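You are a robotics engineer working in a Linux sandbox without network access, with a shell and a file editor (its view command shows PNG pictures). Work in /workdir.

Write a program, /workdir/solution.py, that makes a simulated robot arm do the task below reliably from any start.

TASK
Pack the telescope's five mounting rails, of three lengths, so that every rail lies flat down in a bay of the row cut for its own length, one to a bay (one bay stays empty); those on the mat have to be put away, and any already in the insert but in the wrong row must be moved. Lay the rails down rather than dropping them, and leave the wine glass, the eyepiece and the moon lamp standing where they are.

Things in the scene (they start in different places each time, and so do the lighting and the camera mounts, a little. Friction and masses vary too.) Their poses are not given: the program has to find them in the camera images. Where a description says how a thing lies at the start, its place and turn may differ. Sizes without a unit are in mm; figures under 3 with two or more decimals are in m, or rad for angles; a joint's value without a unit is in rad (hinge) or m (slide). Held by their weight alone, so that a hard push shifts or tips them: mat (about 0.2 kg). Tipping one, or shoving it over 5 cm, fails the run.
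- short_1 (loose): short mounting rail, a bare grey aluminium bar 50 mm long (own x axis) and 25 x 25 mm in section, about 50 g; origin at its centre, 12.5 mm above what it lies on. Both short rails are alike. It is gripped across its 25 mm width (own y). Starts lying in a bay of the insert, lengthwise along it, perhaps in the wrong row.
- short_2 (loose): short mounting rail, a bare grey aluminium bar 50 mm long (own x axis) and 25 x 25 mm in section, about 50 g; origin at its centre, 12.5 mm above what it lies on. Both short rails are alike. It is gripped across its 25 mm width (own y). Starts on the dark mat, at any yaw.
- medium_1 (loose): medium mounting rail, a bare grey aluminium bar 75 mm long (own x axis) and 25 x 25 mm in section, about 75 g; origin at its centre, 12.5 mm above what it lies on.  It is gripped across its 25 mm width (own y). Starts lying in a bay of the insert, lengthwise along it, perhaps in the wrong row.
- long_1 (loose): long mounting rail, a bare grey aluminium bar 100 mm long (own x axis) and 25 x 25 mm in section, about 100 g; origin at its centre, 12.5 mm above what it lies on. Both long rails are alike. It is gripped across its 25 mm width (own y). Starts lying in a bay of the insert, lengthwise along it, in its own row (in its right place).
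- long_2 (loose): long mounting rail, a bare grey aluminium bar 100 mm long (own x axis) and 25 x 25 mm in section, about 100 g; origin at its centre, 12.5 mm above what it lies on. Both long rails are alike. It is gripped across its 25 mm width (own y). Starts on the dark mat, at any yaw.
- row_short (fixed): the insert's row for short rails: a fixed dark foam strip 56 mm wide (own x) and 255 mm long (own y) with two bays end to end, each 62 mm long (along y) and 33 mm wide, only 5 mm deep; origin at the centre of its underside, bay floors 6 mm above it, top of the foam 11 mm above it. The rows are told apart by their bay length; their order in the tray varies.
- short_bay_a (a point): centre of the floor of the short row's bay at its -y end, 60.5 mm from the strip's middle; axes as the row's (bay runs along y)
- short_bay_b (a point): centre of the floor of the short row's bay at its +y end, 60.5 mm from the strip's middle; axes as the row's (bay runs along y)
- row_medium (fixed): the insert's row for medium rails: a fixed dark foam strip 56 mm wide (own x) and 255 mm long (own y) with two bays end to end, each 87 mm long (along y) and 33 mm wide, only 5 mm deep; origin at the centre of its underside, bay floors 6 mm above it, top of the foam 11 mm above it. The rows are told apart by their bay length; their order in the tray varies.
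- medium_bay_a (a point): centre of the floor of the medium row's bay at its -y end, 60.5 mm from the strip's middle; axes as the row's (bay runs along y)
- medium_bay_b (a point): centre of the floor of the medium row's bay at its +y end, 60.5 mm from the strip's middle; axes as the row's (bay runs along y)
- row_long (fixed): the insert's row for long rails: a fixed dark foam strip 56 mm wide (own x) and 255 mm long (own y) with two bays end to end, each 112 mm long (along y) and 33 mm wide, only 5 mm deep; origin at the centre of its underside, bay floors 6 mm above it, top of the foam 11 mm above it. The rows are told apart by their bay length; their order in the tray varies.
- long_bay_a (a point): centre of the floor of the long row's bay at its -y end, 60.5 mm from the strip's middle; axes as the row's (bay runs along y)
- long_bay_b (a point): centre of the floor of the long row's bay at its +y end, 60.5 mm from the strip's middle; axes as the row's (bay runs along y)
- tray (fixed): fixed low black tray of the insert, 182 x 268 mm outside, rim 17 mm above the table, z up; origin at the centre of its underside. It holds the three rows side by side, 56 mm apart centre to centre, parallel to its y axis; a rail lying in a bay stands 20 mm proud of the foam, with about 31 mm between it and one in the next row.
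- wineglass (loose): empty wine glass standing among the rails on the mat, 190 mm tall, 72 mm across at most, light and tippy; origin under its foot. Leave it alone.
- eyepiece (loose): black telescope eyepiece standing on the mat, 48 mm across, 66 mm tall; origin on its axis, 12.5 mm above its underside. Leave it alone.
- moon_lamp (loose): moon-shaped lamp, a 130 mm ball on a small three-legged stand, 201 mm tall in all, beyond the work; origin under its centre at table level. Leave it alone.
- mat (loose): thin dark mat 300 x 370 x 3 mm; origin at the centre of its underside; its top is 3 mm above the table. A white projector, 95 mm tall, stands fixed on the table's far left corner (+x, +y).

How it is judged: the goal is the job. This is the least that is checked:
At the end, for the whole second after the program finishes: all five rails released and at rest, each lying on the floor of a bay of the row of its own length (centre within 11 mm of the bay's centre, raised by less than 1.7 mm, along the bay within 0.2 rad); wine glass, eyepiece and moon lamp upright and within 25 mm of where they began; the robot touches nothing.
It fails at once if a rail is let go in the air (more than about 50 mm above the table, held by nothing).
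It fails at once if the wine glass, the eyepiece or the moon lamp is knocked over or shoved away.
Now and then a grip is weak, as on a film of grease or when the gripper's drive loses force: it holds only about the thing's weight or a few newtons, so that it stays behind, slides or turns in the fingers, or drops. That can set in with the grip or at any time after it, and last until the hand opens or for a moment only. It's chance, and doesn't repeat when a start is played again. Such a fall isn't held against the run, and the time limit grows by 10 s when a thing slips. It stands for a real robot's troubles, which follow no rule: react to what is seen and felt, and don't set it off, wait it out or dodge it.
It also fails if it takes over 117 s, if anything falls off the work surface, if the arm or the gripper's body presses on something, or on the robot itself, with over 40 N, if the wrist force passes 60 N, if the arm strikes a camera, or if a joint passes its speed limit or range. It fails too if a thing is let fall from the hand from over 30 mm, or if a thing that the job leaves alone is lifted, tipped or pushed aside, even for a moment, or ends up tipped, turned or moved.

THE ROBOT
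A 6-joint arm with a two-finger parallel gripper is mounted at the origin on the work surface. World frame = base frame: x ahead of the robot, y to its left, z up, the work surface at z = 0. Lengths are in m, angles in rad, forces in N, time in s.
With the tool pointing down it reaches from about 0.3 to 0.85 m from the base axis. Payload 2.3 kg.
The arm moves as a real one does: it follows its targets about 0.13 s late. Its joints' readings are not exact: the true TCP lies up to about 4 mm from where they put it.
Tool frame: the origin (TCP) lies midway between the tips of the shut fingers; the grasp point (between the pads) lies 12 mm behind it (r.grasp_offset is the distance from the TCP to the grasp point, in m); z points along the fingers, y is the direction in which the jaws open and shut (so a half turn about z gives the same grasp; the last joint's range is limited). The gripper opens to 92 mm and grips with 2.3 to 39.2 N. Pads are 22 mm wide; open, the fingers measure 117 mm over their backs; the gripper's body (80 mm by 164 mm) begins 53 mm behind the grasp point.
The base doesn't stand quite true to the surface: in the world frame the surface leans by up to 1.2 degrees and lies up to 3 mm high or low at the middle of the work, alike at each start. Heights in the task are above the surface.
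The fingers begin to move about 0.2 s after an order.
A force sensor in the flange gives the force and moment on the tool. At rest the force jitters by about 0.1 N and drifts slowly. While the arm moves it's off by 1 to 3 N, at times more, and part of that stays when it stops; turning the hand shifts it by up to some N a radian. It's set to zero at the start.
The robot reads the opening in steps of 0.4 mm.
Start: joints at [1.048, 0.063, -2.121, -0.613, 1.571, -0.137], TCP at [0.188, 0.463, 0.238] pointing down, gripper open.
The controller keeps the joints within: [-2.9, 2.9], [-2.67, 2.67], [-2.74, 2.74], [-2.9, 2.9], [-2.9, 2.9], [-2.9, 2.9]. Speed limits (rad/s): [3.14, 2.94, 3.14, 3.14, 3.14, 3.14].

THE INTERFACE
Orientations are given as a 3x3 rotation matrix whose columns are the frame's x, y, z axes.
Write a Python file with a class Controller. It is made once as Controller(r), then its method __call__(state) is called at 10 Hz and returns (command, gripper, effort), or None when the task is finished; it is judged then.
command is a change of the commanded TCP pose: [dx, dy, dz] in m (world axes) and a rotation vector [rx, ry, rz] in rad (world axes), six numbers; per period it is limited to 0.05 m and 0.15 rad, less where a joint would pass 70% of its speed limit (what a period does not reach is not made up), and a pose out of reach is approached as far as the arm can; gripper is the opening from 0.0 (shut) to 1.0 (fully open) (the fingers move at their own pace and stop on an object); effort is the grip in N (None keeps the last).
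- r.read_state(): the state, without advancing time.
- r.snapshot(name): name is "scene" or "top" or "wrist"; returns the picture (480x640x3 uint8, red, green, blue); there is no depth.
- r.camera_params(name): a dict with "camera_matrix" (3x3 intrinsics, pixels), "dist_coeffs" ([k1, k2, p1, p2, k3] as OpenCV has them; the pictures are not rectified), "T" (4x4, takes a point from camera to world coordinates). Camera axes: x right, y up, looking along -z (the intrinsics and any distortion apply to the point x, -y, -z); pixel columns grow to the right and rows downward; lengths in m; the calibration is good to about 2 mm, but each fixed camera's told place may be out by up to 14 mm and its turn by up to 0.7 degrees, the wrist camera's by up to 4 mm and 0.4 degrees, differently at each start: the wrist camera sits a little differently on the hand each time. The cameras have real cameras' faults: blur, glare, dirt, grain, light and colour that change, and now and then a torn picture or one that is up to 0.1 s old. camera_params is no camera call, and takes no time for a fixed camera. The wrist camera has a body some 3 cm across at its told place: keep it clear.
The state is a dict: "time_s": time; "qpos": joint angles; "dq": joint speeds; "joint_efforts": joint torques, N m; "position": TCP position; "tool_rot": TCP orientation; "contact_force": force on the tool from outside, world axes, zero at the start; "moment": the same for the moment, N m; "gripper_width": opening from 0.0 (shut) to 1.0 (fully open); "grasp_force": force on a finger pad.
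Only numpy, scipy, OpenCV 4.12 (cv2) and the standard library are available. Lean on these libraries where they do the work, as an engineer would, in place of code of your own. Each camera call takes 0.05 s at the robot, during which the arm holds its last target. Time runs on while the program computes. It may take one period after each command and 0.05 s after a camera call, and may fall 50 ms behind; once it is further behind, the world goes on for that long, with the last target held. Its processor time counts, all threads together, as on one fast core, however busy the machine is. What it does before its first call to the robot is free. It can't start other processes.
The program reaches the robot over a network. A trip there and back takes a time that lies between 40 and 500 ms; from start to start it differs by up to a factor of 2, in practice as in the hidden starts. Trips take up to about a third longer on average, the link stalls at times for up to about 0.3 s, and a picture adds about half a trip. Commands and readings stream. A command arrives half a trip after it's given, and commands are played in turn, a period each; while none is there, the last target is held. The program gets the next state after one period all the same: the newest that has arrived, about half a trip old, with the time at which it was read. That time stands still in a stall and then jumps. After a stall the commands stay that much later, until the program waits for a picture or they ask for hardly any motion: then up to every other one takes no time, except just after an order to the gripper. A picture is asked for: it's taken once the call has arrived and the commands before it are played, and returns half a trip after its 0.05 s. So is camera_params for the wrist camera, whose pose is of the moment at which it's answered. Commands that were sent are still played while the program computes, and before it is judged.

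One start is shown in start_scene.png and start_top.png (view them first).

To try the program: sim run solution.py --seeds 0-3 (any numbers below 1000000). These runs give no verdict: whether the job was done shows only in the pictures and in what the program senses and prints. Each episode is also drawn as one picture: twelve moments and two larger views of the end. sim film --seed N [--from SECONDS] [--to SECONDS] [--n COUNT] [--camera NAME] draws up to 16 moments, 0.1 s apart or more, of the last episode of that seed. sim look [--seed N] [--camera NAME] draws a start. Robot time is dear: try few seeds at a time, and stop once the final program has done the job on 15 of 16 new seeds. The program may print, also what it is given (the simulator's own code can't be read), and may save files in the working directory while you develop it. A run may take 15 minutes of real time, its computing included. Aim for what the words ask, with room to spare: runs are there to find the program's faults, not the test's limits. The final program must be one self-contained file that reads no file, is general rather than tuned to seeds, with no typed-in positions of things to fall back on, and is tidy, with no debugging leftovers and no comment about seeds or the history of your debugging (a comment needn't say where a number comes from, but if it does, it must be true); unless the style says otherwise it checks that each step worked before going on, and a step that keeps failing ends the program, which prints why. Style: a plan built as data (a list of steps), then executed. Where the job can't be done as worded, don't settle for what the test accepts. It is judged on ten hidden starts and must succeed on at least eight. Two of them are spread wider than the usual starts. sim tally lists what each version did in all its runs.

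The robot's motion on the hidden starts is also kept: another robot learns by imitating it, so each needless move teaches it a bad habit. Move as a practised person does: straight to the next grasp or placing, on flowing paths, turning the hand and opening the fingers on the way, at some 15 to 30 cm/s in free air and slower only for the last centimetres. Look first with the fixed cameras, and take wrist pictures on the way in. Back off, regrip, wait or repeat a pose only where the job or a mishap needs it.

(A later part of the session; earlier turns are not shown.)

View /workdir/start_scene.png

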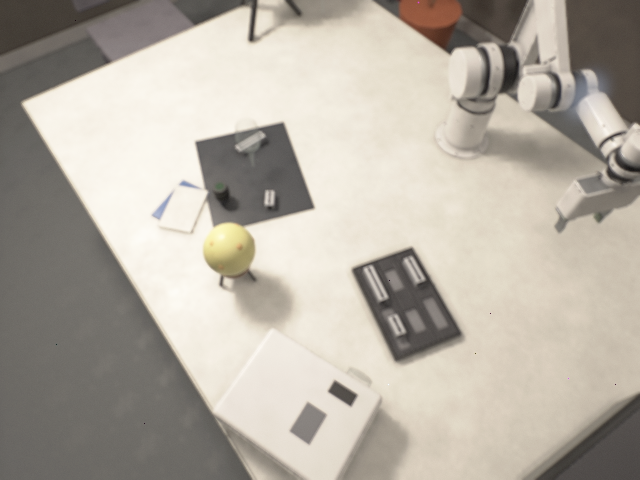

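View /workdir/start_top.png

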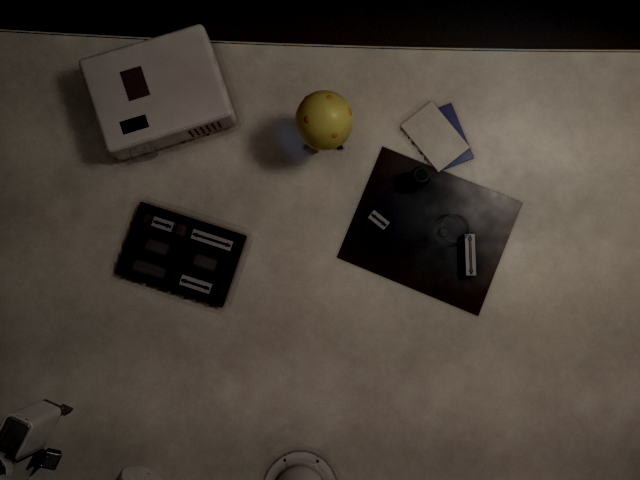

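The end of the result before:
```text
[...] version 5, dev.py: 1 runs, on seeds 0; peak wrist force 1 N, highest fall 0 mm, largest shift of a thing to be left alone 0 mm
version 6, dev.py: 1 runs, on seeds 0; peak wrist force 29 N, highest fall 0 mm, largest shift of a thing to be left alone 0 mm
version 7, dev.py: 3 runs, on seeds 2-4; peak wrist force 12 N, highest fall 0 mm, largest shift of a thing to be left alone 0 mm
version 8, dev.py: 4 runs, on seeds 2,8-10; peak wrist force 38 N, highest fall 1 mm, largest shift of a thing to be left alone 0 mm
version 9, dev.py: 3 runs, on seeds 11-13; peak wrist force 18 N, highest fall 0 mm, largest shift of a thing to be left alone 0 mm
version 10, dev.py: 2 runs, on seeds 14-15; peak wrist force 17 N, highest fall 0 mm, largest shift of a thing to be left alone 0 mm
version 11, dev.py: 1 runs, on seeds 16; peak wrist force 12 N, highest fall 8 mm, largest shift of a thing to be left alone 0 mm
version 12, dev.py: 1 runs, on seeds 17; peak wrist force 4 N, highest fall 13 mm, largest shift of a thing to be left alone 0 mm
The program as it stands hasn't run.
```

```bash
cd /workdir && cat -n solution.py | sed -n 300,368p; cat -n solution.py | sed -n 617,860p
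```

```bash
cd /workdir && cat -n solution.py | sed -n 860,1300p
```

View /workdir/pics/film_32_17.png

```text
   300	        solids.append(corners((0, side * (opening / 2 + 0.0065), -0.045), (0.011, 0.0065, 0.02)))
   301	        solids.append(corners((0, side * (opening / 2 + 0.02), -0.07), (0.014, 0.02, 0.006)))
   302	    return [apply(tool, solid) for solid in solids]
   303	
   304	
   305	def edges_in_picture(view, pose, edges):
   306	    """Pixels of the edge elements and the unit normals that point to their bright side."""
   307	    uv = view.project(apply(pose, edges[:, 0]))
   308	    along = view.project(apply(pose, edges[:, 0] + 0.0005 * edges[:, 1])) - uv
   309	    along /= np.linalg.norm(along, axis=1, keepdims=True) + 1e-9
   310	    return uv, np.stack([along[:, 1], -along[:, 0]], axis=1)
   311	
   312	
   313	def contrast(view, uv, normal):
   314	    """How clearly the picture steps up along the normal, from -1 to 1."""
   315	    bright, dark = view.sample(uv + 1.5 * normal), view.sample(uv - 1.5 * normal)
   316	    return (bright - dark) / (np.abs(bright - dark) + 2.0 + 0.05 * (bright + dark))
   317	
   318	
   319	def slide_to_edges(view, starts, edges, reach, step):
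   320	    """Of the given poses, each shifted within its own xy plane, the one that matches best."""
   321	    ticks = [np.arange(-round(r / step), round(r / step) + 1) * step for r in np.broadcast_to(reach, 2)]
   322	    shifts = np.array(list(itertools.product(*ticks)), np.float32)
   323	    best, best_score = starts[0], -np.inf
   324	    for pose in starts:
   325	        uv, normal = edges_in_picture(view, pose, edges)
   326	        slopes = np.array([view.project(apply(pose, edges[:, 0] + 0.001 * axis)) - uv for axis in np.eye(3)[:2]])
   327	        moved = np.float32(uv) + np.tensordot(shifts, np.float32(slopes / 0.001), 1)
   328	        seen = view.sees(moved)
   329	        scores = (np.maximum(contrast(view, moved, np.float32(normal)), 0) * seen).sum(axis=1)
   330	        scores = scores / np.maximum(seen.sum(axis=1), 0.4 * len(edges))
   331	        if scores.max() > best_score:
   332	            best, best_score = pose @ frame((*shifts[scores.argmax()], 0)), scores.max()
   333	    return best
   334	
   335	
   336	def fit_edges(view, start, edges, spread, reaches, groups=(1,)):
   337	    """Refine a pose on the picture's edges; spread is its prior uncertainty (3 shifts, 3 turns).
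   338	    Light and blur may also move the edges of each group by about a pixel toward one side.
   339	    Returns the pose and the share of the visible outline that the picture confirms."""
   340	    groups = np.array([np.broadcast_to(group, len(edges)) for group in groups], float).T
   341	
   342	    def pose_of(x):
   343	        return start @ frame(*np.split(x[:6] * spread, 2))
   344	
   345	    def misfit(x):
   346	        return ((view.project(apply(pose_of(x), edges[:, 0])) - found) * normal).sum(axis=1) + groups @ x[6:]
   347	
   348	    x, unit = np.zeros(6 + groups.shape[1]), np.eye(6 + groups.shape[1])
   349	    for reach in reaches:
   350	        uv, normal = edges_in_picture(view, pose_of(x), edges)
   351	        uv += (groups @ x[6:])[:, None] * normal
   352	        offsets = np.arange(-reach - 0.5, reach + 0.6, 0.5)
   353	        line = uv[:, None] + offsets[:, None] * normal[:, None]
   354	        bright, dark = (view.sample(line + side * normal[:, None]) for side in (0.75, -0.75))
   355	        slope = 200 * (bright - dark) / (bright + dark + 10)
   356	        peak = 1 + (slope * (1 - 0.4 * (offsets / reach) ** 2))[:, 1:-1].argmax(axis=1)
   357	        before, at, after = (slope[np.arange(len(uv)), peak + i] for i in (-1, 0, 1))
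   358	        shift = offsets[peak] + np.clip(0.25 * (after - before) / np.maximum(2 * at - before - after, 1e-3), -0.5, 0.5)
   359	        found = uv + shift[:, None] * normal
   360	        weight = np.maximum(contrast(view, found[None], normal)[0], 0) * view.sees(uv)
   361	        for _ in range(3):      # robustly weighted Gauss-Newton steps
   362	            r = misfit(x)
   363	            J = np.stack([(misfit(x + 0.01 * e) - r) / 0.01 for e in unit], axis=1)
   364	            w = weight / (1 + (r / max(0.3 * reach, 1.2)) ** 2)
   365	            x = x - np.linalg.solve(J.T @ (w[:, None] * J) + unit, J.T @ (w * r) + x)
   366	    confirmed = (np.abs(misfit(x)) < 1.4) & (weight > 0.15)
   367	    return pose_of(x), confirmed.sum() / max(view.sees(uv).sum(), 0.3 * len(edges))
   368	
   617	# ---------------------------------------------------------------- motion planning
   618	
   619	def arm_posture(points):
   620	    """For waypoints: tool axes, joint angles, and the wrist's links as pairs of end points."""
   621	    R = tool_axes(points)
   622	    z = R[..., 2]
   623	    wrist = points[:, :3] - HAND_LENGTH * z
   624	    base = np.arctan2(wrist[:, 1], wrist[:, 0]) - np.arcsin(WRIST_SIDE / np.maximum(np.hypot(*wrist[:, :2].T), 0.1))
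   625	    side = np.stack([-np.sin(base), np.cos(base), 0 * base], axis=1)
   626	    link = np.cross(z, side)
   627	    link /= np.linalg.norm(link, axis=1, keepdims=True)
   628	    hinge = wrist - WRIST_LINK * link
   629	    out, up = hinge[:, 0] * np.cos(base) + hinge[:, 1] * np.sin(base), hinge[:, 2] - SHOULDER_HEIGHT
   630	    bend = np.arccos(np.clip((out ** 2 + up ** 2 - UPPER_ARM ** 2 - FOREARM ** 2) / (2 * UPPER_ARM * FOREARM), -1, 1))
   631	    shoulder = np.arctan2(out, up) - np.arctan2(FOREARM * np.sin(bend), UPPER_ARM + FOREARM * np.cos(bend))
   632	    twist = np.arctan2((R[..., 0] * np.cross(z, link)).sum(axis=1), (R[..., 0] * link).sum(axis=1))
   633	    twist = base - points[:, 3] + wrap(twist - base + points[:, 3])
   634	    joints = np.stack([base, shoulder, -bend, np.arccos(link[:, 2]) - shoulder - bend,
   635	                       np.pi / 2 + np.arcsin((z * side).sum(axis=1)), twist], axis=1)
   636	    return R, joints, [(wrist, hinge), (hinge + 0.01 * side, hinge - 0.11 * side)]
   637	
   638	
   639	def clearance(points, balls, load=None):
   640	    """For waypoints: the gap between robot and obstacles, and how far the arm is overstrained.
   641	    A load is (a rail's pose in the tool frame, its length)."""
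   642	    R, joints, links = arm_posture(points)
   643	    centres = (balls[:, :3] - points[:, None, :3]) @ R
   644	    gaps = [box_distance(centres - centre, half) for centre, half in HAND_BOXES]
   645	    if load:
   646	        gaps.append(box_distance(local(load[0], centres), rail_half(load[1])))
   647	    for a, b in links:
   648	        axis, offset = (b - a)[:, None], balls[:, :3] - a[:, None]
   649	        along = np.clip((offset * axis).sum(axis=-1) / (axis ** 2).sum(axis=-1), 0, 1)
   650	        gaps.append(np.linalg.norm(offset - along[..., None] * axis, axis=-1) - LINK_RADIUS)
   651	    hinge = links[0][1]
   652	    strain = (np.maximum(np.abs(joints) - JOINT_LIMITS, 0).sum(axis=1) + np.maximum(joints[:, 2] + 0.35, 0)
   653	              + 5 * np.maximum(0.16 - np.hypot(hinge[:, 0], hinge[:, 1]), 0) + 5 * np.maximum(0.11 - hinge[:, 2], 0))
   654	    return (np.min(gaps, axis=0) - balls[:, 3]).min(axis=1), strain
   655	
   656	
   657	def hazard(points, balls, load=None, wanted=0.028):
   658	    """For waypoints: a cost that rises as the gap to the obstacles falls below the wanted one."""
   659	    gap, strain = clearance(points.reshape(-1, 6), balls, load)
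   660	    return ((np.maximum(wanted - gap, 0) / 0.008) ** 2 + 300 * strain).reshape(points.shape[:-1])
   661	
   662	
   663	def spline(controls, count):
   664	    """Waypoints on the smooth curve that a control polygon (or a stack of them) describes."""
   665	    n = controls.shape[-2]
   666	    degree = min(2, n - 1)
   667	    knots = np.r_[[0] * degree, np.linspace(0, 1, n - degree + 1), [1] * degree]
   668	    return BSpline.design_matrix(np.linspace(0, 1, count), knots, degree).toarray() @ controls
   669	
   670	
   671	def plan_route(leaving, goal, balls, load=None, wanted=0.04):
   672	    """A smooth way through the leaving waypoints to the goal, bent only as far as obstacles need."""
   673	    start = leaving[-1]
   674	    distance = np.linalg.norm(goal[:3] - start[:3])
   675	    up, across = np.eye(6)[2], np.r_[np.cross(goal[:3] - start[:3], (0, 0, 1)) / (distance + 1e-6), 0, 0, 0]
   676	
   677	    def routes(middles, count):
   678	        controls = np.tile(np.vstack([leaving, start, start, goal]), (len(middles), 1, 1))
   679	        controls[:, -3:-1] = middles
   680	        return spline(controls, count)
   681	
   682	    def costs(middles):
   683	        points = routes(middles, 3 * len(leaving) + 27)
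   684	        steps = np.linalg.norm(np.diff(points, axis=1) * (1, 1, 1, 0.1, 0.1, 0.1), axis=2)
   685	        risk = hazard(points, balls, load, wanted)
   686	        closest = 0.03 * risk.max(axis=1)
   687	        if load:        # a rail may slip: keep it low, and from over the obstacles
   688	            aside = np.linalg.norm(points[..., None, :2] - balls[:, :2], axis=-1).min(axis=-1)
   689	            risk += 12 * np.maximum(points[..., 2] - 0.13, 0) + 20 * np.maximum(0.06 - aside, 0)
   690	        return steps.sum(axis=1) + 0.4 * (steps * (risk[:, 1:] + risk[:, :-1])).sum(axis=1) + closest, steps.sum(axis=1)
   691	
   692	    best = start + np.outer((1 / 3, 2 / 3), goal - start) + min(0.025, 0.12 * distance) * up
   693	    (best_cost,), (length,) = costs(best[None])
   694	    if best_cost < length + 0.015:
   695	        return routes(best[None], 120)[0]
   696	    # Try detours to each side and over the top, then vary the best one at random.
   697	    detours = [side * across for side in (0.07, -0.07, 0.15, -0.15, 0.24, -0.24)] + [0.08 * up, 0.17 * up, 0.26 * up]
   698	    shapes = [((0.33, 0.67), (1, 1)), ((0.05, 0.45), (0.9, 0.9)), ((0.15, 0.6), (1, 0.4)),
   699	              ((0.55, 0.95), (0.9, 0.9)), ((0.4, 0.85), (0.4, 1))]
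   700	    trials = np.array([start + np.outer(places, goal - start) + np.outer(shares, detour)
   701	                       for detour in detours for places, shares in shapes])
   702	    enough = min(clearance(np.vstack([leaving, goal]), balls, load)[0].min() - 0.005, 0.025)
   703	    random = np.random.default_rng(0)
   704	    for _ in range(6):
   705	        for scale in (0.7, 0.5, 0.3, 0.2, 0.12, 1.0):
   706	            trials[..., 2] = np.maximum(trials[..., 2], min(start[2], goal[2]))
   707	            cost, _ = costs(trials)
   708	            if cost.min() < best_cost:
   709	                best, best_cost = trials[cost.argmin()], cost.min()
   710	            noise = random.normal(size=(20, 1, 6)) + random.normal(size=(20, 2, 6))
   711	            trials = best + scale * noise * (0.06, 0.06, 0.05, 0.25, 0.06, 0)
   712	        route = routes(best[None], 120)[0]
   713	        if clearance(route, balls, load)[0].min() > enough:
   714	            break
   715	    return route
   716	
   717	
   718	def pace(route, slow_start=0.0, slow_end=0.0, near_speed=NEAR_SPEED, end_speed=0.0):
   719	    """One waypoint a period along a route; slow_start and slow_end are stretches near things."""
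   720	    _, joints, _ = arm_posture(route)
   721	    moves = np.diff(route, axis=0)
   722	    steps = np.max([np.linalg.norm(moves[:, :3], axis=1),
   723	                    np.linalg.norm(moves[:, 3:], axis=1) * SPEED / TURN_SPEED,
   724	                    np.abs(np.diff(joints, axis=0)).max(axis=1) * SPEED / JOINT_SPEED], axis=0) + 1e-7
   725	    s = np.r_[0, np.cumsum(steps)]
   726	    bends = np.linalg.norm(np.diff(moves[:, :3] / steps[:, None], axis=0), axis=1) / steps[1:]
   727	    speed = np.minimum(SPEED, np.sqrt(2 * ACCELERATION / (np.r_[0, bends, 0] + 1e-6)))
   728	    speed[(s < slow_start) | (s > s[-1] - slow_end)] = near_speed
   729	    speed = np.minimum(speed, end_speed + 0.01 + 10 * (s[-1] - s))      # ease into the end
   730	    speed[0], speed[-1] = 0.0, end_speed
   731	    speed = np.sqrt((speed ** 2 + 2 * ACCELERATION * np.abs(s[:, None] - s)).min(axis=1))
   732	    times = np.r_[0, np.cumsum(2 * steps / (speed[1:] + speed[:-1] + 1e-6))]
   733	    ticks = np.linspace(0, times[-1], int(np.ceil(times[-1] / PERIOD)) + 1)[1:]
   734	    return np.stack([np.interp(ticks, times, column) for column in route.T], axis=1)
   735	
   736	
   737	@dataclass
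   738	class Grasp:
   739	    """How a rail is taken and where it goes."""
   740	    reach: np.ndarray       # the tool in the rail's frame as the fingers come down
   741	    hold: np.ndarray        # the same once they have closed and turned the rail square to them
   742	    opening: float
   743	    bay: tuple
   744	    turn: float             # the rail's turn in the bay: 0 or pi
   745	
   746	
   747	def choose_grasp(layout, rail, start):
   748	    """The grasp and bay that keep best clear of the obstacles with the least turning and leaning.
   749	    Beside an obstacle the hand may lean along the rail, take it off centre or come in askew."""
   750	    in_tray, balls = layout.in_tray(rail), layout.balls()
   751	    spare = rail.length / 2 - 0.016
   752	    options = list(itertools.product((0, np.pi), np.radians([0, 10, -10, 20, -20, 30, -30, 40, -40]),
   753	                                     (0, 0.3 * spare, -0.3 * spare, 0.7 * spare, -0.7 * spare)))
   754	    spots = np.array([frame((offset, 0, (0.006 if in_tray else 0.004) + 0.005 * abs(lean))) for _, lean, offset in options])
   755	    hands = np.array([turned(flip) @ frame(rotvec=(0, lean, 0)) @ POINT_DOWN @ raised(0.006) for flip, lean, _ in options])
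   756	    holds = spots @ hands
   757	
   758	    def way_in(poses):
   759	        ends = waypoint(poses)
   760	        return ends, hazard(np.array([above(ends, height) for height in (0, KNEE, 0.055, HOVER)]), balls).max(axis=0)
   761	
   762	    placings = [(bay, turn, *way_in(layout.rest_in(bay) @ turned(turn) @ holds))
   763	                for bay, turn in itertools.product(layout.free_bays(rail), (0, np.pi))]
   764	    choices = []
   765	    for skew in (0.0,) if in_tray else (0.0, 0.25, -0.25, 0.48, -0.48, 0.68, -0.68):
   766	        if skew and not layout.room_for(rail, rail.pose @ turned(skew)):
   767	            continue
   768	        opening = (BAY_OPENING if in_tray else PICK_OPENING) + 0.03 * abs(skew)
   769	        reaches = spots @ turned(skew) @ hands
   770	        picks, cost = way_in(rail.pose @ reaches)
   771	        cost += [2 * abs(lean) + 150 * abs(offset) + 2 * bool(skew) + 3 * abs(skew) for _, lean, offset in options]
   772	        cost += 0.5 * np.abs(picks[:, 3] - start[3])
   773	        tips = np.array([(x, side * (opening / 2 + y), 0, 1) for x in (-0.011, 0, 0.011) for y in (0, 0.008) for side in (-1, 1)])
   774	        for other in layout.others(rail):
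   775	            points = (tips @ (np.linalg.inv(other.pose) @ rail.pose @ reaches).transpose(0, 2, 1))[..., :3]
   776	            cost += 2000 * np.maximum(0.004 - box_distance(points, rail_half(other.length)).min(axis=1), 0)
   777	        for bay, turn, places, risk in placings:
   778	            total = (cost + risk + 0.5 * np.abs(places[:, 3] - picks[:, 3])
   779	                     + 2 * np.linalg.norm(places[:, :2] - picks[:, :2], axis=1))
   780	            i = total.argmin()
   781	            choices.append((total[i], Grasp(reaches[i], holds[i], opening, bay, turn)))
   782	    return min(choices, key=lambda choice: choice[0])[1]
   783	
   784	
   785	def choose_hover(end, balls, doubt, load=None):
   786	    """The waypoint above a grasp or placing from which the wrist picture is taken."""
   787	    options = list(itertools.product((HOVER, 0.11, 0.14, 0.18), (0, 0.02, -0.02, 0.04, -0.04)))
   788	    hovers = np.array([above(end, height, side) for height, side in options])
   789	    halfway = (hovers + above(end, KNEE)) / 2
   790	    cost = (hazard(hovers, balls, load, 0.022 + doubt) + hazard(halfway, balls, load, 0.022)
   791	            + [25 * height + 20 * abs(side) for height, side in options])
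   792	    return hovers[cost.argmin()]
   793	
   794	
   795	# ---------------------------------------------------------------- the plan
   796	
   797	@dataclass
   798	class Step:
   799	    action: str             # the name of a Controller method
   800	    rail: Rail = None
   801	
   802	
   803	MOVE = ("approach", "sight_rail", "grip", "carry", "sight_bay", "lay_down", "release")
   804	
   805	
   806	def make_plan(layout):
   807	    """Move the rails that are not packed, those in the tray first, as they may block a bay."""
   808	    loose = [rail for rail in layout.rails if not layout.packed(rail)]
   809	    loose.sort(key=lambda rail: (not layout.in_tray(rail), not layout.free_bays(rail), not rail.disturbed,
   810	                                 np.linalg.norm(rail.pose[:2, 3] - layout.tray.pose[:2, 3])))
   811	    return [Step(action, rail) for rail in loose for action in MOVE] + [Step("inspect")]
   812	
   813	
   814	class Controller:
   815	    def __init__(self, r):
   816	        self.r = r
   817	        self.cameras = {name: r.camera_params(name) for name in ("top", "scene", "wrist")}
   818	        self.state = r.read_state()
   819	        self.mount = np.linalg.inv(tool_frame(self.state)) @ self.cameras["wrist"]["T"]
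   820	        self.home = self.target = waypoint(tool_frame(self.state))
   821	        self.opening = FULL_OPENING
   822	        self.layout = self.grasp = None
   823	        self.first_view = None      # from above, before anything was moved
   824	        self.start_places = []      # the rails' corners then, in that camera's frame
   825	        self.gripped = None         # the held rail's pose in the tool frame as it was gripped,
   826	        self.in_hand = None         # and as last seen
   827	        self.last_held = None       # the tool's pose when the rail was last felt
   828	        self.snags = Counter()      # how often each rail failed to go down into its bay
   829	        self.way_out = []           # waypoints back up from where the fingers went down
   830	        self.commands = self.execute()
   831	
   832	    def __call__(self, state):
   833	        self.state = state
   834	        return next(self.commands, None)
   835	
   836	    def execute(self):
   837	        plan, mishaps = [Step("survey")], Counter()
   838	        while True:
   839	            plan = plan or make_plan(self.layout)
   840	            step = plan.pop(0)
   841	            try:
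   842	                yield from getattr(self, step.action)(step.rail) or ()
   843	            except Mishap as mishap:
   844	                print(f"{self.state['time_s']:.1f} s, {step.action}: {mishap}")
   845	                mishaps[mishap.rail] += 1
   846	                if mishaps[mishap.rail] > MAX_MISHAPS:
   847	                    print("Giving up: it keeps failing.")
   848	                    return
   849	                plan = [Step(action, mishap.rail) for action in (mishap.remedy if self.layout else ["survey"])]
   850	            except Hopeless as reason:
   851	                print(f"Giving up at {step.action}: {reason}")
   852	                return
   853	            else:
   854	                if step.action == "inspect":
   855	                    print("All five rails lie in their bays.")
   856	                    return
   857	
   858	    # ------------------------------------------------------------ moving and sensing
   859	
   860	    def command(self, point):
```

```text
   860	    def command(self, point):
   861	        turn = Rotation.from_matrix(tool_axes(point) @ tool_axes(self.target).T).as_rotvec()
   862	        change, self.target = np.r_[point[:3] - self.target[:3], turn], point
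   863	        return change, self.opening / FULL_OPENING, GRIP_FORCE
   864	
   865	    def follow(self, points, stop=None):
   866	        """Stream waypoints; as soon as stop() holds, brake along them and return True."""
   867	        for i, point in enumerate(points):
   868	            if stop and stop():
   869	                path = np.vstack([self.target, points[i:]])
   870	                for progress in (0.7, 1.1, 1.25):
   871	                    yield self.command(np.array([np.interp(progress, range(len(path)), column) for column in path.T]))
   872	                return True
   873	            yield self.command(point)
   874	        return False
   875	
   876	    def wait(self, seconds, until=None):
   877	        for _ in range(round(seconds / PERIOD)):
   878	            if until and until():
   879	                return True
   880	            yield self.command(self.target)
   881	        return bool(until and until())
   882	
   883	    def travel(self, goal, load=None, stop=None, opening=None, doubt=0.0):
   884	        """Move to a waypoint round the obstacles, going up first if the fingers are down."""
   885	        balls, start = self.layout.balls(), self.target
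   886	        rising = [p for p in self.way_out if p[2] > start[2] + 0.005 and np.linalg.norm(p[:2] - start[:2]) < 0.12]
   887	        route = plan_route(np.array([start, *rising]), goal, balls, load, 0.035 + doubt)
   888	        gap, strain = clearance(route, balls, load)
   889	        if gap.min() < min(gap[0], 0.0) or strain.max() > max(strain[0], 0.1):
   890	            raise Hopeless("there is no free way")
   891	
   892	        def on_the_way():
   893	            if opening and (len(rising) < 2 or self.target[2] > rising[-2][2]):
   894	                self.opening = opening
   895	            return stop and stop()
   896	
   897	        stopped = yield from self.follow(pace(route, slow_start=0.01 if rising else 0.0), on_the_way)
   898	        if not stopped:
   899	            self.way_out = []
   900	        return stopped
   901	
   902	    def way_down(self, end, **pacing):
   903	        """Waypoints from a standstill above down to end, making up for where the arm rests off its target."""
   904	        end = end - np.r_[np.clip(self.state["position"][:2] - self.target[:2], -0.001, 0.001), 0, 0, 0, 0]
   905	        self.way_out = [above(end, KNEE / 2), above(end, KNEE + 0.008), choose_hover(end, self.layout.balls(), 0.0)]
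   906	        return pace(spline(np.array([self.target, above(end, KNEE + 0.015), above(end, KNEE / 2), end]), 80), **pacing)
   907	
   908	    def width(self):
   909	        return self.state["gripper_width"] * FULL_OPENING
   910	
   911	    def lost(self):
   912	        return self.width() < SECTION - 0.005
   913	
   914	    def push(self):
   915	        return self.state["contact_force"][2]
   916	
   917	    def wrist_view(self):
   918	        """A wrist picture, the tool's pose at that time, and the parts of the hand in view."""
   919	        picture = self.r.snapshot("wrist")
   920	        self.state = self.r.read_state()
   921	        tool = tool_frame(self.state)
   922	        return View(picture, self.cameras["wrist"], tool @ self.mount), tool, hand_solids(tool, self.width())
   923	
   924	    def fit_tray(self, view, hand, held=None):
   925	        """Correct the tray's pose from a wrist picture; False if it doesn't show there."""
   926	        layout = self.layout
   927	        resting = [rail for rail in layout.others(held) if layout.in_tray(rail)]
   928	        edges = tray_outline(layout.rows, view.eye(layout.tray.pose))
   929	
   930	        def carried(pose):
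   931	            return [Rail(pose @ np.linalg.inv(layout.tray.pose) @ rail.pose, rail.length) for rail in resting]
   932	
   933	        def fit(pose, height_spread, reaches):
   934	            view.hide(hand + [rail.solid() for rail in carried(pose)], margin=6)
   935	            return fit_edges(view, pose, tray_outline(layout.rows, view.eye(pose)),
   936	                             (0.004, 0.004, height_spread, 1e-5, 1e-5, 0.01), reaches, edge_groups(edges))
   937	
   938	        pose = layout.tray.pose
   939	        if not layout.tray_seen:
   940	            view.hide(hand)
   941	            pose = slide_to_edges(view, [pose @ turned(angle) for angle in (0, -0.015, 0.015)], edges[::2], 0.032, 0.002)
   942	        view.hide(hand + [rail.solid() for rail in carried(pose)], margin=8)
   943	        pose = slide_to_edges(view, [pose], edges[::2], 0.007, 0.001)
   944	        pose, share = fit(pose, 1e-5 if layout.tray_seen else 0.003, (6, 4, 3))
   945	        if share < 0.4:
   946	            return False
   947	        # The rails in it show its height better than its own edges, which shadows and glare blur.
   948	        view.hide(hand)
   949	        heights, weights = [0.0], [0.1 if layout.tray_seen else 0.02]
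   950	        for rail, guess in zip(resting, carried(pose)):
   951	            if not rail.disturbed and view.sees(view.project(guess.footprint() + (0, 0, SECTION / 2))).mean() > 0.85:
   952	                seen = self.fit_rail(view, rail, guess.pose, 0.009)
   953	                if seen is not None and layout.seated(Rail(seen, rail.length), pose):
   954	                    heights.append(local(pose, seen[:3, 3])[2] - BAY_FLOOR - SECTION / 2)
   955	                    weights.append(rail.length)
   956	        pose, _ = fit(pose @ raised(np.average(heights, weights=weights)), 1e-5, (5, 3, 3))
   957	        layout.correct(layout.tray, pose)
   958	        self.dbg = np.round(np.array(heights[1:]) * 1e3, 1)
   959	        return True
   960	
   961	    def fit_rail(self, view, rail, pose, reach, askew=False):
   962	        """A rail's pose from a wrist picture, searched near a given one; None if it doesn't show there.
   963	        askew allows for one that lies on top of something."""
   964	        starts = [pose @ turned(angle) for angle in (0, -0.03, 0.03)]
   965	        if askew:
   966	            starts = [start @ raised(z) for start in starts for z in (-0.008, 0, 0.008, 0.016, 0.025)]
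   967	        pose = slide_to_edges(view, starts, rail_outline(rail, view.eye(pose)), reach, 0.001 if reach < 0.015 else 0.0015)
   968	        spread = (0.003, 0.003, 0.008, 0.08, 0.12, 0.05) if askew else (0.003, 0.003, 0.004, 1e-5, 1e-5, 0.05)
   969	        pose, share = fit_edges(view, pose, rail_outline(rail, view.eye(pose)), spread, (5, 4, 3, 2))
   970	        return pose if share > (0.6 if rail.slot_up else 0.33) else None
   971	
   972	    def fit_fallen_rail(self, view, hand, rail):
   973	        """The pose of a rail that may lie anywhere in a wrist picture, on any side; None if it doesn't show."""
   974	        layout = self.layout
   975	        floor, others = layout.floor_under(rail), layout.others(rail)
   976	        pose = find_rail(view, floor, (0.13, 0.13), rail.length, np.radians(range(-90, 90, 4)), others)
   977	        rail.slot_up = pose is not None
   978	        if pose is None:
   979	            pose = find_plain_rail(view, floor, (0.1, 0.1), rail.length, others)
   980	            view.hide(hand)
   981	        if pose is None:
   982	            return None
   983	        found = Rail(pose, rail.length)
   984	        rim = np.abs(local(layout.tray.pose, found.footprint())[:, :2]) < TRAY_HALF + 0.005
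   985	        if rim.all(axis=1).any() or not layout.room_for(rail, pose):
   986	            pose = self.fit_rail(view, rail, pose, 0.008, askew=True)
   987	            if pose is None or not layout.seated(Rail(pose, rail.length), layout.tray.pose):
   988	                return pose
   989	            found.pose = pose
   990	        return self.fit_rail(view, rail, layout.floor_under(found) @ raised(SECTION / 2), 0.012)
   991	
   992	    def fit_held_rail(self, view, tool, rail):
   993	        """The held rail's pose in the tool frame, even if it slid or turned; None if it doesn't show."""
   994	        gripped = tool @ self.gripped
   995	        pads = local(gripped, apply(tool, (0, 0, -0.006)))
   996	        jam = 0.03 + max(self.width() - SECTION, 0) / PAD_WIDTH        # how far it may sit askew between the pads
   997	        sure = 0.7 if rail.slot_up else 0.4
   998	
   999	        def fit(pitches, drops, reach, pitch_spread):
  1000	            starts = [gripped @ frame(pads, (0, pitch, 0)) @ turned(yaw) @ frame((0, 0, -drop) - pads)
  1001	                      for pitch in pitches for drop in drops for yaw in (0, jam, -jam)]
  1002	            start = slide_to_edges(view, starts, rail_outline(rail, view.eye(gripped)), reach, 0.001)
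  1003	            spread = 0.003, 0.001, 0.003, 1e-5, pitch_spread, 0.6 * jam
  1004	            return fit_edges(view, start, rail_outline(rail, view.eye(start)), spread, (5, 3, 2))
  1005	
  1006	        pose, share = fit([0], [0, 0.005], (0.008, 0.001), 1e-5)
  1007	        rise = local(gripped, pose[:3, 3])[2]
  1008	        self.dbg2 = np.round(local(gripped, pose[:3, 3]) * 1e3, 1)
  1009	        if -0.0025 < rise < 0.005:       # it has not slid, and the height known from the grasp is the more exact
  1010	            pose = pose @ raised(-rise)
  1011	        if share < sure:
  1012	            slipped, better = fit(np.arange(-1.2, 1.21, 0.1), (-0.004, 0, 0.004, 0.008), (0.012, 0), 0.1)
  1013	            if better > share + 0.15:
  1014	                pose, share = slipped, better
  1015	        return np.linalg.inv(tool) @ pose if share > 0.6 * sure else None
  1016	
  1017	    def dropped(self, rail):
  1018	        """Note where a rail that left the hand is likely to lie; returns the mishap."""
  1019	        rail.pose = self.last_held @ self.gripped
  1020	        rail.pose = self.layout.floor_under(rail) @ raised(SECTION / 2)
  1021	        rail.disturbed = True
  1022	        return Mishap(f"the {rail} slipped out of the hand", rail)
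  1023	
  1024	    def watch_grip(self):
  1025	        if not self.lost():
  1026	            self.last_held = tool_frame(self.state)
  1027	        return self.lost()
  1028	
  1029	    # ------------------------------------------------------------ the steps
  1030	
  1031	    def survey(self, _):
  1032	        """Find everything with the fixed cameras, and the wrist camera's true place from the fingers."""
  1033	        view, tool, _ = self.wrist_view()
  1034	        edges = fingers_outline(self.width())
  1035	        seen = slide_to_edges(view, [tool @ raised(z) for z in (-0.004, -0.002, 0, 0.002, 0.004)], edges, 0.008, 0.0008)
  1036	        seen, share = fit_edges(view, seen, edges, (0.003, 0.003, 0.003, 0.004, 0.004, 0.004), (4, 3, 2))
  1037	        if share > 0.45:
  1038	            self.mount = np.linalg.inv(seen) @ view.T
  1039	        self.first_view, scene = (View(self.r.snapshot(name), self.cameras[name]) for name in ("top", "scene"))
  1040	        self.layout = Layout(self.first_view, scene)
  1041	        self.start_places = [local(self.first_view.T, rail.solid()) for rail in self.layout.rails]
  1042	
  1043	    def approach(self, rail):
  1044	        layout = self.layout
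  1045	        if not layout.free_bays(rail):
  1046	            raise Hopeless(f"no bay is free for the {rail}")
  1047	        self.grasp = choose_grasp(layout, rail, self.target)
  1048	        doubt = 0.006 if layout.anchored else 0.02
  1049	        hover = choose_hover(waypoint(rail.pose @ self.grasp.reach), layout.balls(), doubt)
  1050	        yield from self.travel(hover, opening=self.grasp.opening, doubt=doubt)
  1051	        yield from self.wait(SETTLE)
  1052	
  1053	    def sight_rail(self, rail):
  1054	        """Find the rail exactly, from above it."""
  1055	        layout = self.layout
  1056	        for _ in range(2):
  1057	            view, _, hand = self.wrist_view()
  1058	            tray_fits = layout.in_tray(rail) and self.fit_tray(view, hand)
  1059	            view.hide(hand)
  1060	            if rail.disturbed:
  1061	                pose = self.fit_fallen_rail(view, hand, rail)
  1062	            else:
  1063	                pose = self.fit_rail(view, rail, rail.pose, 0.009 if tray_fits else 0.018 if layout.anchored else 0.032)
  1064	            if pose is not None:
  1065	                break
  1066	        else:
  1067	            raise Mishap(f"the {rail} is not where it was expected", rail, ("search",))
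  1068	        expected = rail.pose
  1069	        if not (rail.disturbed or layout.in_tray(rail)):
  1070	            layout.correct(rail, pose)
  1071	        if abs(wrap(heading(pose) - heading(expected))) > np.pi / 2:
  1072	            pose = pose @ turned(np.pi)
  1073	        rail.pose = pose
  1074	        if rail.disturbed:
  1075	            rail.disturbed = not layout.seated(rail, layout.tray.pose)
  1076	            if layout.packed(rail):
  1077	                raise Mishap(f"the {rail} fell into a bay of its row", rail)
  1078	            if np.linalg.norm(pose[:2, 3] - expected[:2, 3]) > 0.03 or abs(wrap(heading(pose) - heading(expected))) > 0.4:
  1079	                raise Mishap(f"the {rail} came to lie elsewhere", rail)
  1080	            self.grasp = choose_grasp(layout, rail, self.target)
  1081	            self.opening = self.grasp.opening
  1082	            if abs(waypoint(pose @ self.grasp.reach)[3] - self.target[3]) > 0.6:
  1083	                raise Mishap(f"the {rail} has to be taken from another side", rail)
  1084	
  1085	    def grip(self, rail):
  1086	        wary = rail.disturbed and self.layout.on(self.layout.tray, TRAY_HALF + 0.06, rail) or not rail.slot_up
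  1087	        points = self.way_down(waypoint(rail.pose @ self.grasp.reach), slow_end=0.018,
  1088	                               near_speed=WARY_SPEED if wary else NEAR_SPEED)
  1089	        rest = self.push()
  1090	        bumped = yield from self.follow(points, lambda: self.push() > rest + BUMP_FORCE)
  1091	        if not bumped:
  1092	            self.opening = 0.0
  1093	            yield from self.wait(2.0, lambda: self.lost() or (
  1094	                self.state["grasp_force"] > 0.3 and self.width() < SECTION + 0.004))
  1095	        if bumped or abs(self.width() - SECTION) > 0.004:
  1096	            self.opening, rail.disturbed = self.grasp.opening, True
  1097	            yield from self.wait(0.0 if bumped else 0.4)
  1098	            raise Mishap(f"the fingers did not close on the {rail}", rail)
  1099	        self.last_held = tool_frame(self.state)
  1100	        shortfall = self.state["position"][2] - self.target[2]
  1101	        self.gripped = self.in_hand = np.linalg.inv(raised(shortfall) @ self.grasp.hold)
  1102	
  1103	    def placing(self):
  1104	        return waypoint(self.layout.rest_in(self.grasp.bay) @ turned(self.grasp.turn) @ np.linalg.inv(self.in_hand))
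  1105	
  1106	    def carry(self, rail):
  1107	        load = self.in_hand, rail.length
  1108	        doubt = 0.0 if self.layout.tray_seen else 0.008
  1109	        hover = choose_hover(self.placing(), self.layout.balls(), doubt, load)
  1110	        if (yield from self.travel(hover, load, self.watch_grip, doubt=doubt)):
  1111	            raise self.dropped(rail)
  1112	        yield from self.wait(SETTLE)
  1113	
  1114	    def sight_bay(self, rail):
  1115	        """Find the bay exactly, and how the rail sits in the hand."""
  1116	        for _ in range(2):
  1117	            view, tool, hand = self.wrist_view()
  1118	            if self.watch_grip():
  1119	                raise self.dropped(rail)
  1120	            view.hide(hand, margin=2)
  1121	            in_hand = self.fit_held_rail(view, tool, rail)
  1122	            self.in_hand = self.gripped if in_hand is None else in_hand
  1123	            rail.pose = tool @ self.in_hand
  1124	            if self.fit_tray(view, hand + [rail.solid()], rail) and in_hand is not None:
  1125	                break
  1126	        if not self.layout.tray_seen:
  1127	            raise Mishap("the wrist camera does not show the tray", rail, MOVE[4:])
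  1128	        gap, strain = clearance(self.placing()[None], self.layout.balls())
  1129	        if gap < 0.003 or strain > 0.1 or abs(self.placing()[4]) > 0.9:
  1130	            self.in_hand = self.gripped     # the hand cannot make up for the slip; the floor has to level the rail
  1131	
  1132	    def lay_down(self, rail):
  1133	        """Lower the rail into its bay, ever slower, until the floor is felt."""
  1134	        end, width, pushes = self.placing(), self.width(), [self.push()]
  1135	        rises = 0.001 * np.outer(TOUCH_HEIGHTS, np.eye(6)[2])
  1136	        points = self.way_down(end + rises[0], slow_end=0.012, end_speed=0.02)
  1137	        for point in np.vstack([points, points[-1] + rises[1:] - rises[0]]):
  1138	            if self.watch_grip():
  1139	                raise self.dropped(rail)
  1140	            height = self.state["position"][2] - end[2]
  1141	            if self.push() > np.median(pushes[-8:]) + TOUCH_FORCE * (1 if height < 0.003 else 2.5):
  1142	                break
  1143	            if height > 0.003:
  1144	                pushes.append(self.push())
  1145	            if height > 0.008 and self.width() < width - 0.001:
  1146	                raise Mishap(f"the {rail} turned between the fingers", rail, MOVE[3:])
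  1147	            yield self.command(point)
  1148	        if height > 0.0035:
  1149	            self.snags[rail] += 1
  1150	            remedy = MOVE[3:] if self.snags[rail] % 2 else ("let_go",)
  1151	            raise Mishap(f"the {rail} met something {1000 * height:.0f} mm above the floor of the bay", rail, remedy)
  1152	
  1153	    def release(self, rail):
  1154	        self.opening = RELEASE_OPENING
  1155	        yield self.command(self.target + (0, 0, max(self.state["position"][2] - self.target[2], 0), 0, 0, 0))
  1156	        if not (yield from self.wait(2.0, lambda: self.width() > SECTION + 0.004)):
  1157	            raise Hopeless("the fingers do not open")
  1158	        rail.pose, rail.disturbed = self.layout.rest_in(self.grasp.bay) @ turned(self.grasp.turn), False
  1159	
  1160	    def let_go(self, rail):
  1161	        """Release a rail where it touches down, to take it anew."""
  1162	        yield from self.release(rail)
  1163	        rail.disturbed = True
  1164	
  1165	    def search(self, rail):
  1166	        """Look for a lost rail from above, with the arm out of the way."""
  1167	        layout = self.layout
  1168	        yield from self.travel(self.home)
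  1169	        view = View(self.r.snapshot("top"), self.cameras["top"], layout.camera.pose)
  1170	        floor, others = layout.floor_under(rail), layout.others(rail)
  1171	        pose = find_rail(view, floor, (0.3, 0.3), rail.length, np.radians(range(-90, 90, 4)), others)
  1172	        if pose is None:
  1173	            known = [other.solid() for other in others] + [apply(layout.camera.pose, solid) for solid in self.start_places]
  1174	            change = view.plan_view(floor @ raised(SECTION), (0.25, 0.25), 0.004, find_change(self.first_view, view, known))
  1175	            _, _, _, cell = cv2.minMaxLoc(change)
  1176	            spot = floor @ frame((*((cell[::-1] - (np.array(change.shape) - 1) / 2) * 0.004), 0))
  1177	            pose = find_plain_rail(view, spot, (0.075, 0.075), rail.length, others)
  1178	            pose = spot @ raised(SECTION / 2) if pose is None else pose
  1179	        rail.pose, rail.disturbed = pose, True
  1180	
  1181	    def inspect(self, _):
  1182	        """Rise from the tray and check that every rail is down in its bay."""
  1183	        layout = self.layout
  1184	        lookout = layout.tray.pose @ frame((0, 0, 0.16), (0, 0, np.pi / 2)) @ POINT_DOWN
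  1185	        lookouts = waypoint(np.array([lookout, lookout @ turned(np.pi)]))
  1186	        cost = hazard(lookouts, layout.balls()) + np.abs(lookouts[:, 3] - self.target[3])
  1187	        yield from self.travel(lookouts[cost.argmin()])
  1188	        yield from self.wait(SETTLE)
  1189	        doubtful = list(layout.rails)
  1190	        for _ in range(3):
  1191	            view, _, hand = self.wrist_view()
  1192	            self.fit_tray(view, hand)
  1193	            view.hide(hand)
  1194	            for rail in list(doubtful):
  1195	                pose = self.fit_rail(view, rail, rail.pose, 0.009)
  1196	                if pose is not None and layout.seated(Rail(pose, rail.length), layout.tray.pose):
  1197	                    rail.pose = pose
  1198	                    doubtful.remove(rail)
  1199	            if not doubtful:
  1200	                return
  1201	        doubtful[0].disturbed = True
  1202	        raise Mishap(f"the {doubtful[0]} does not lie flat in its bay", doubtful[0])
```

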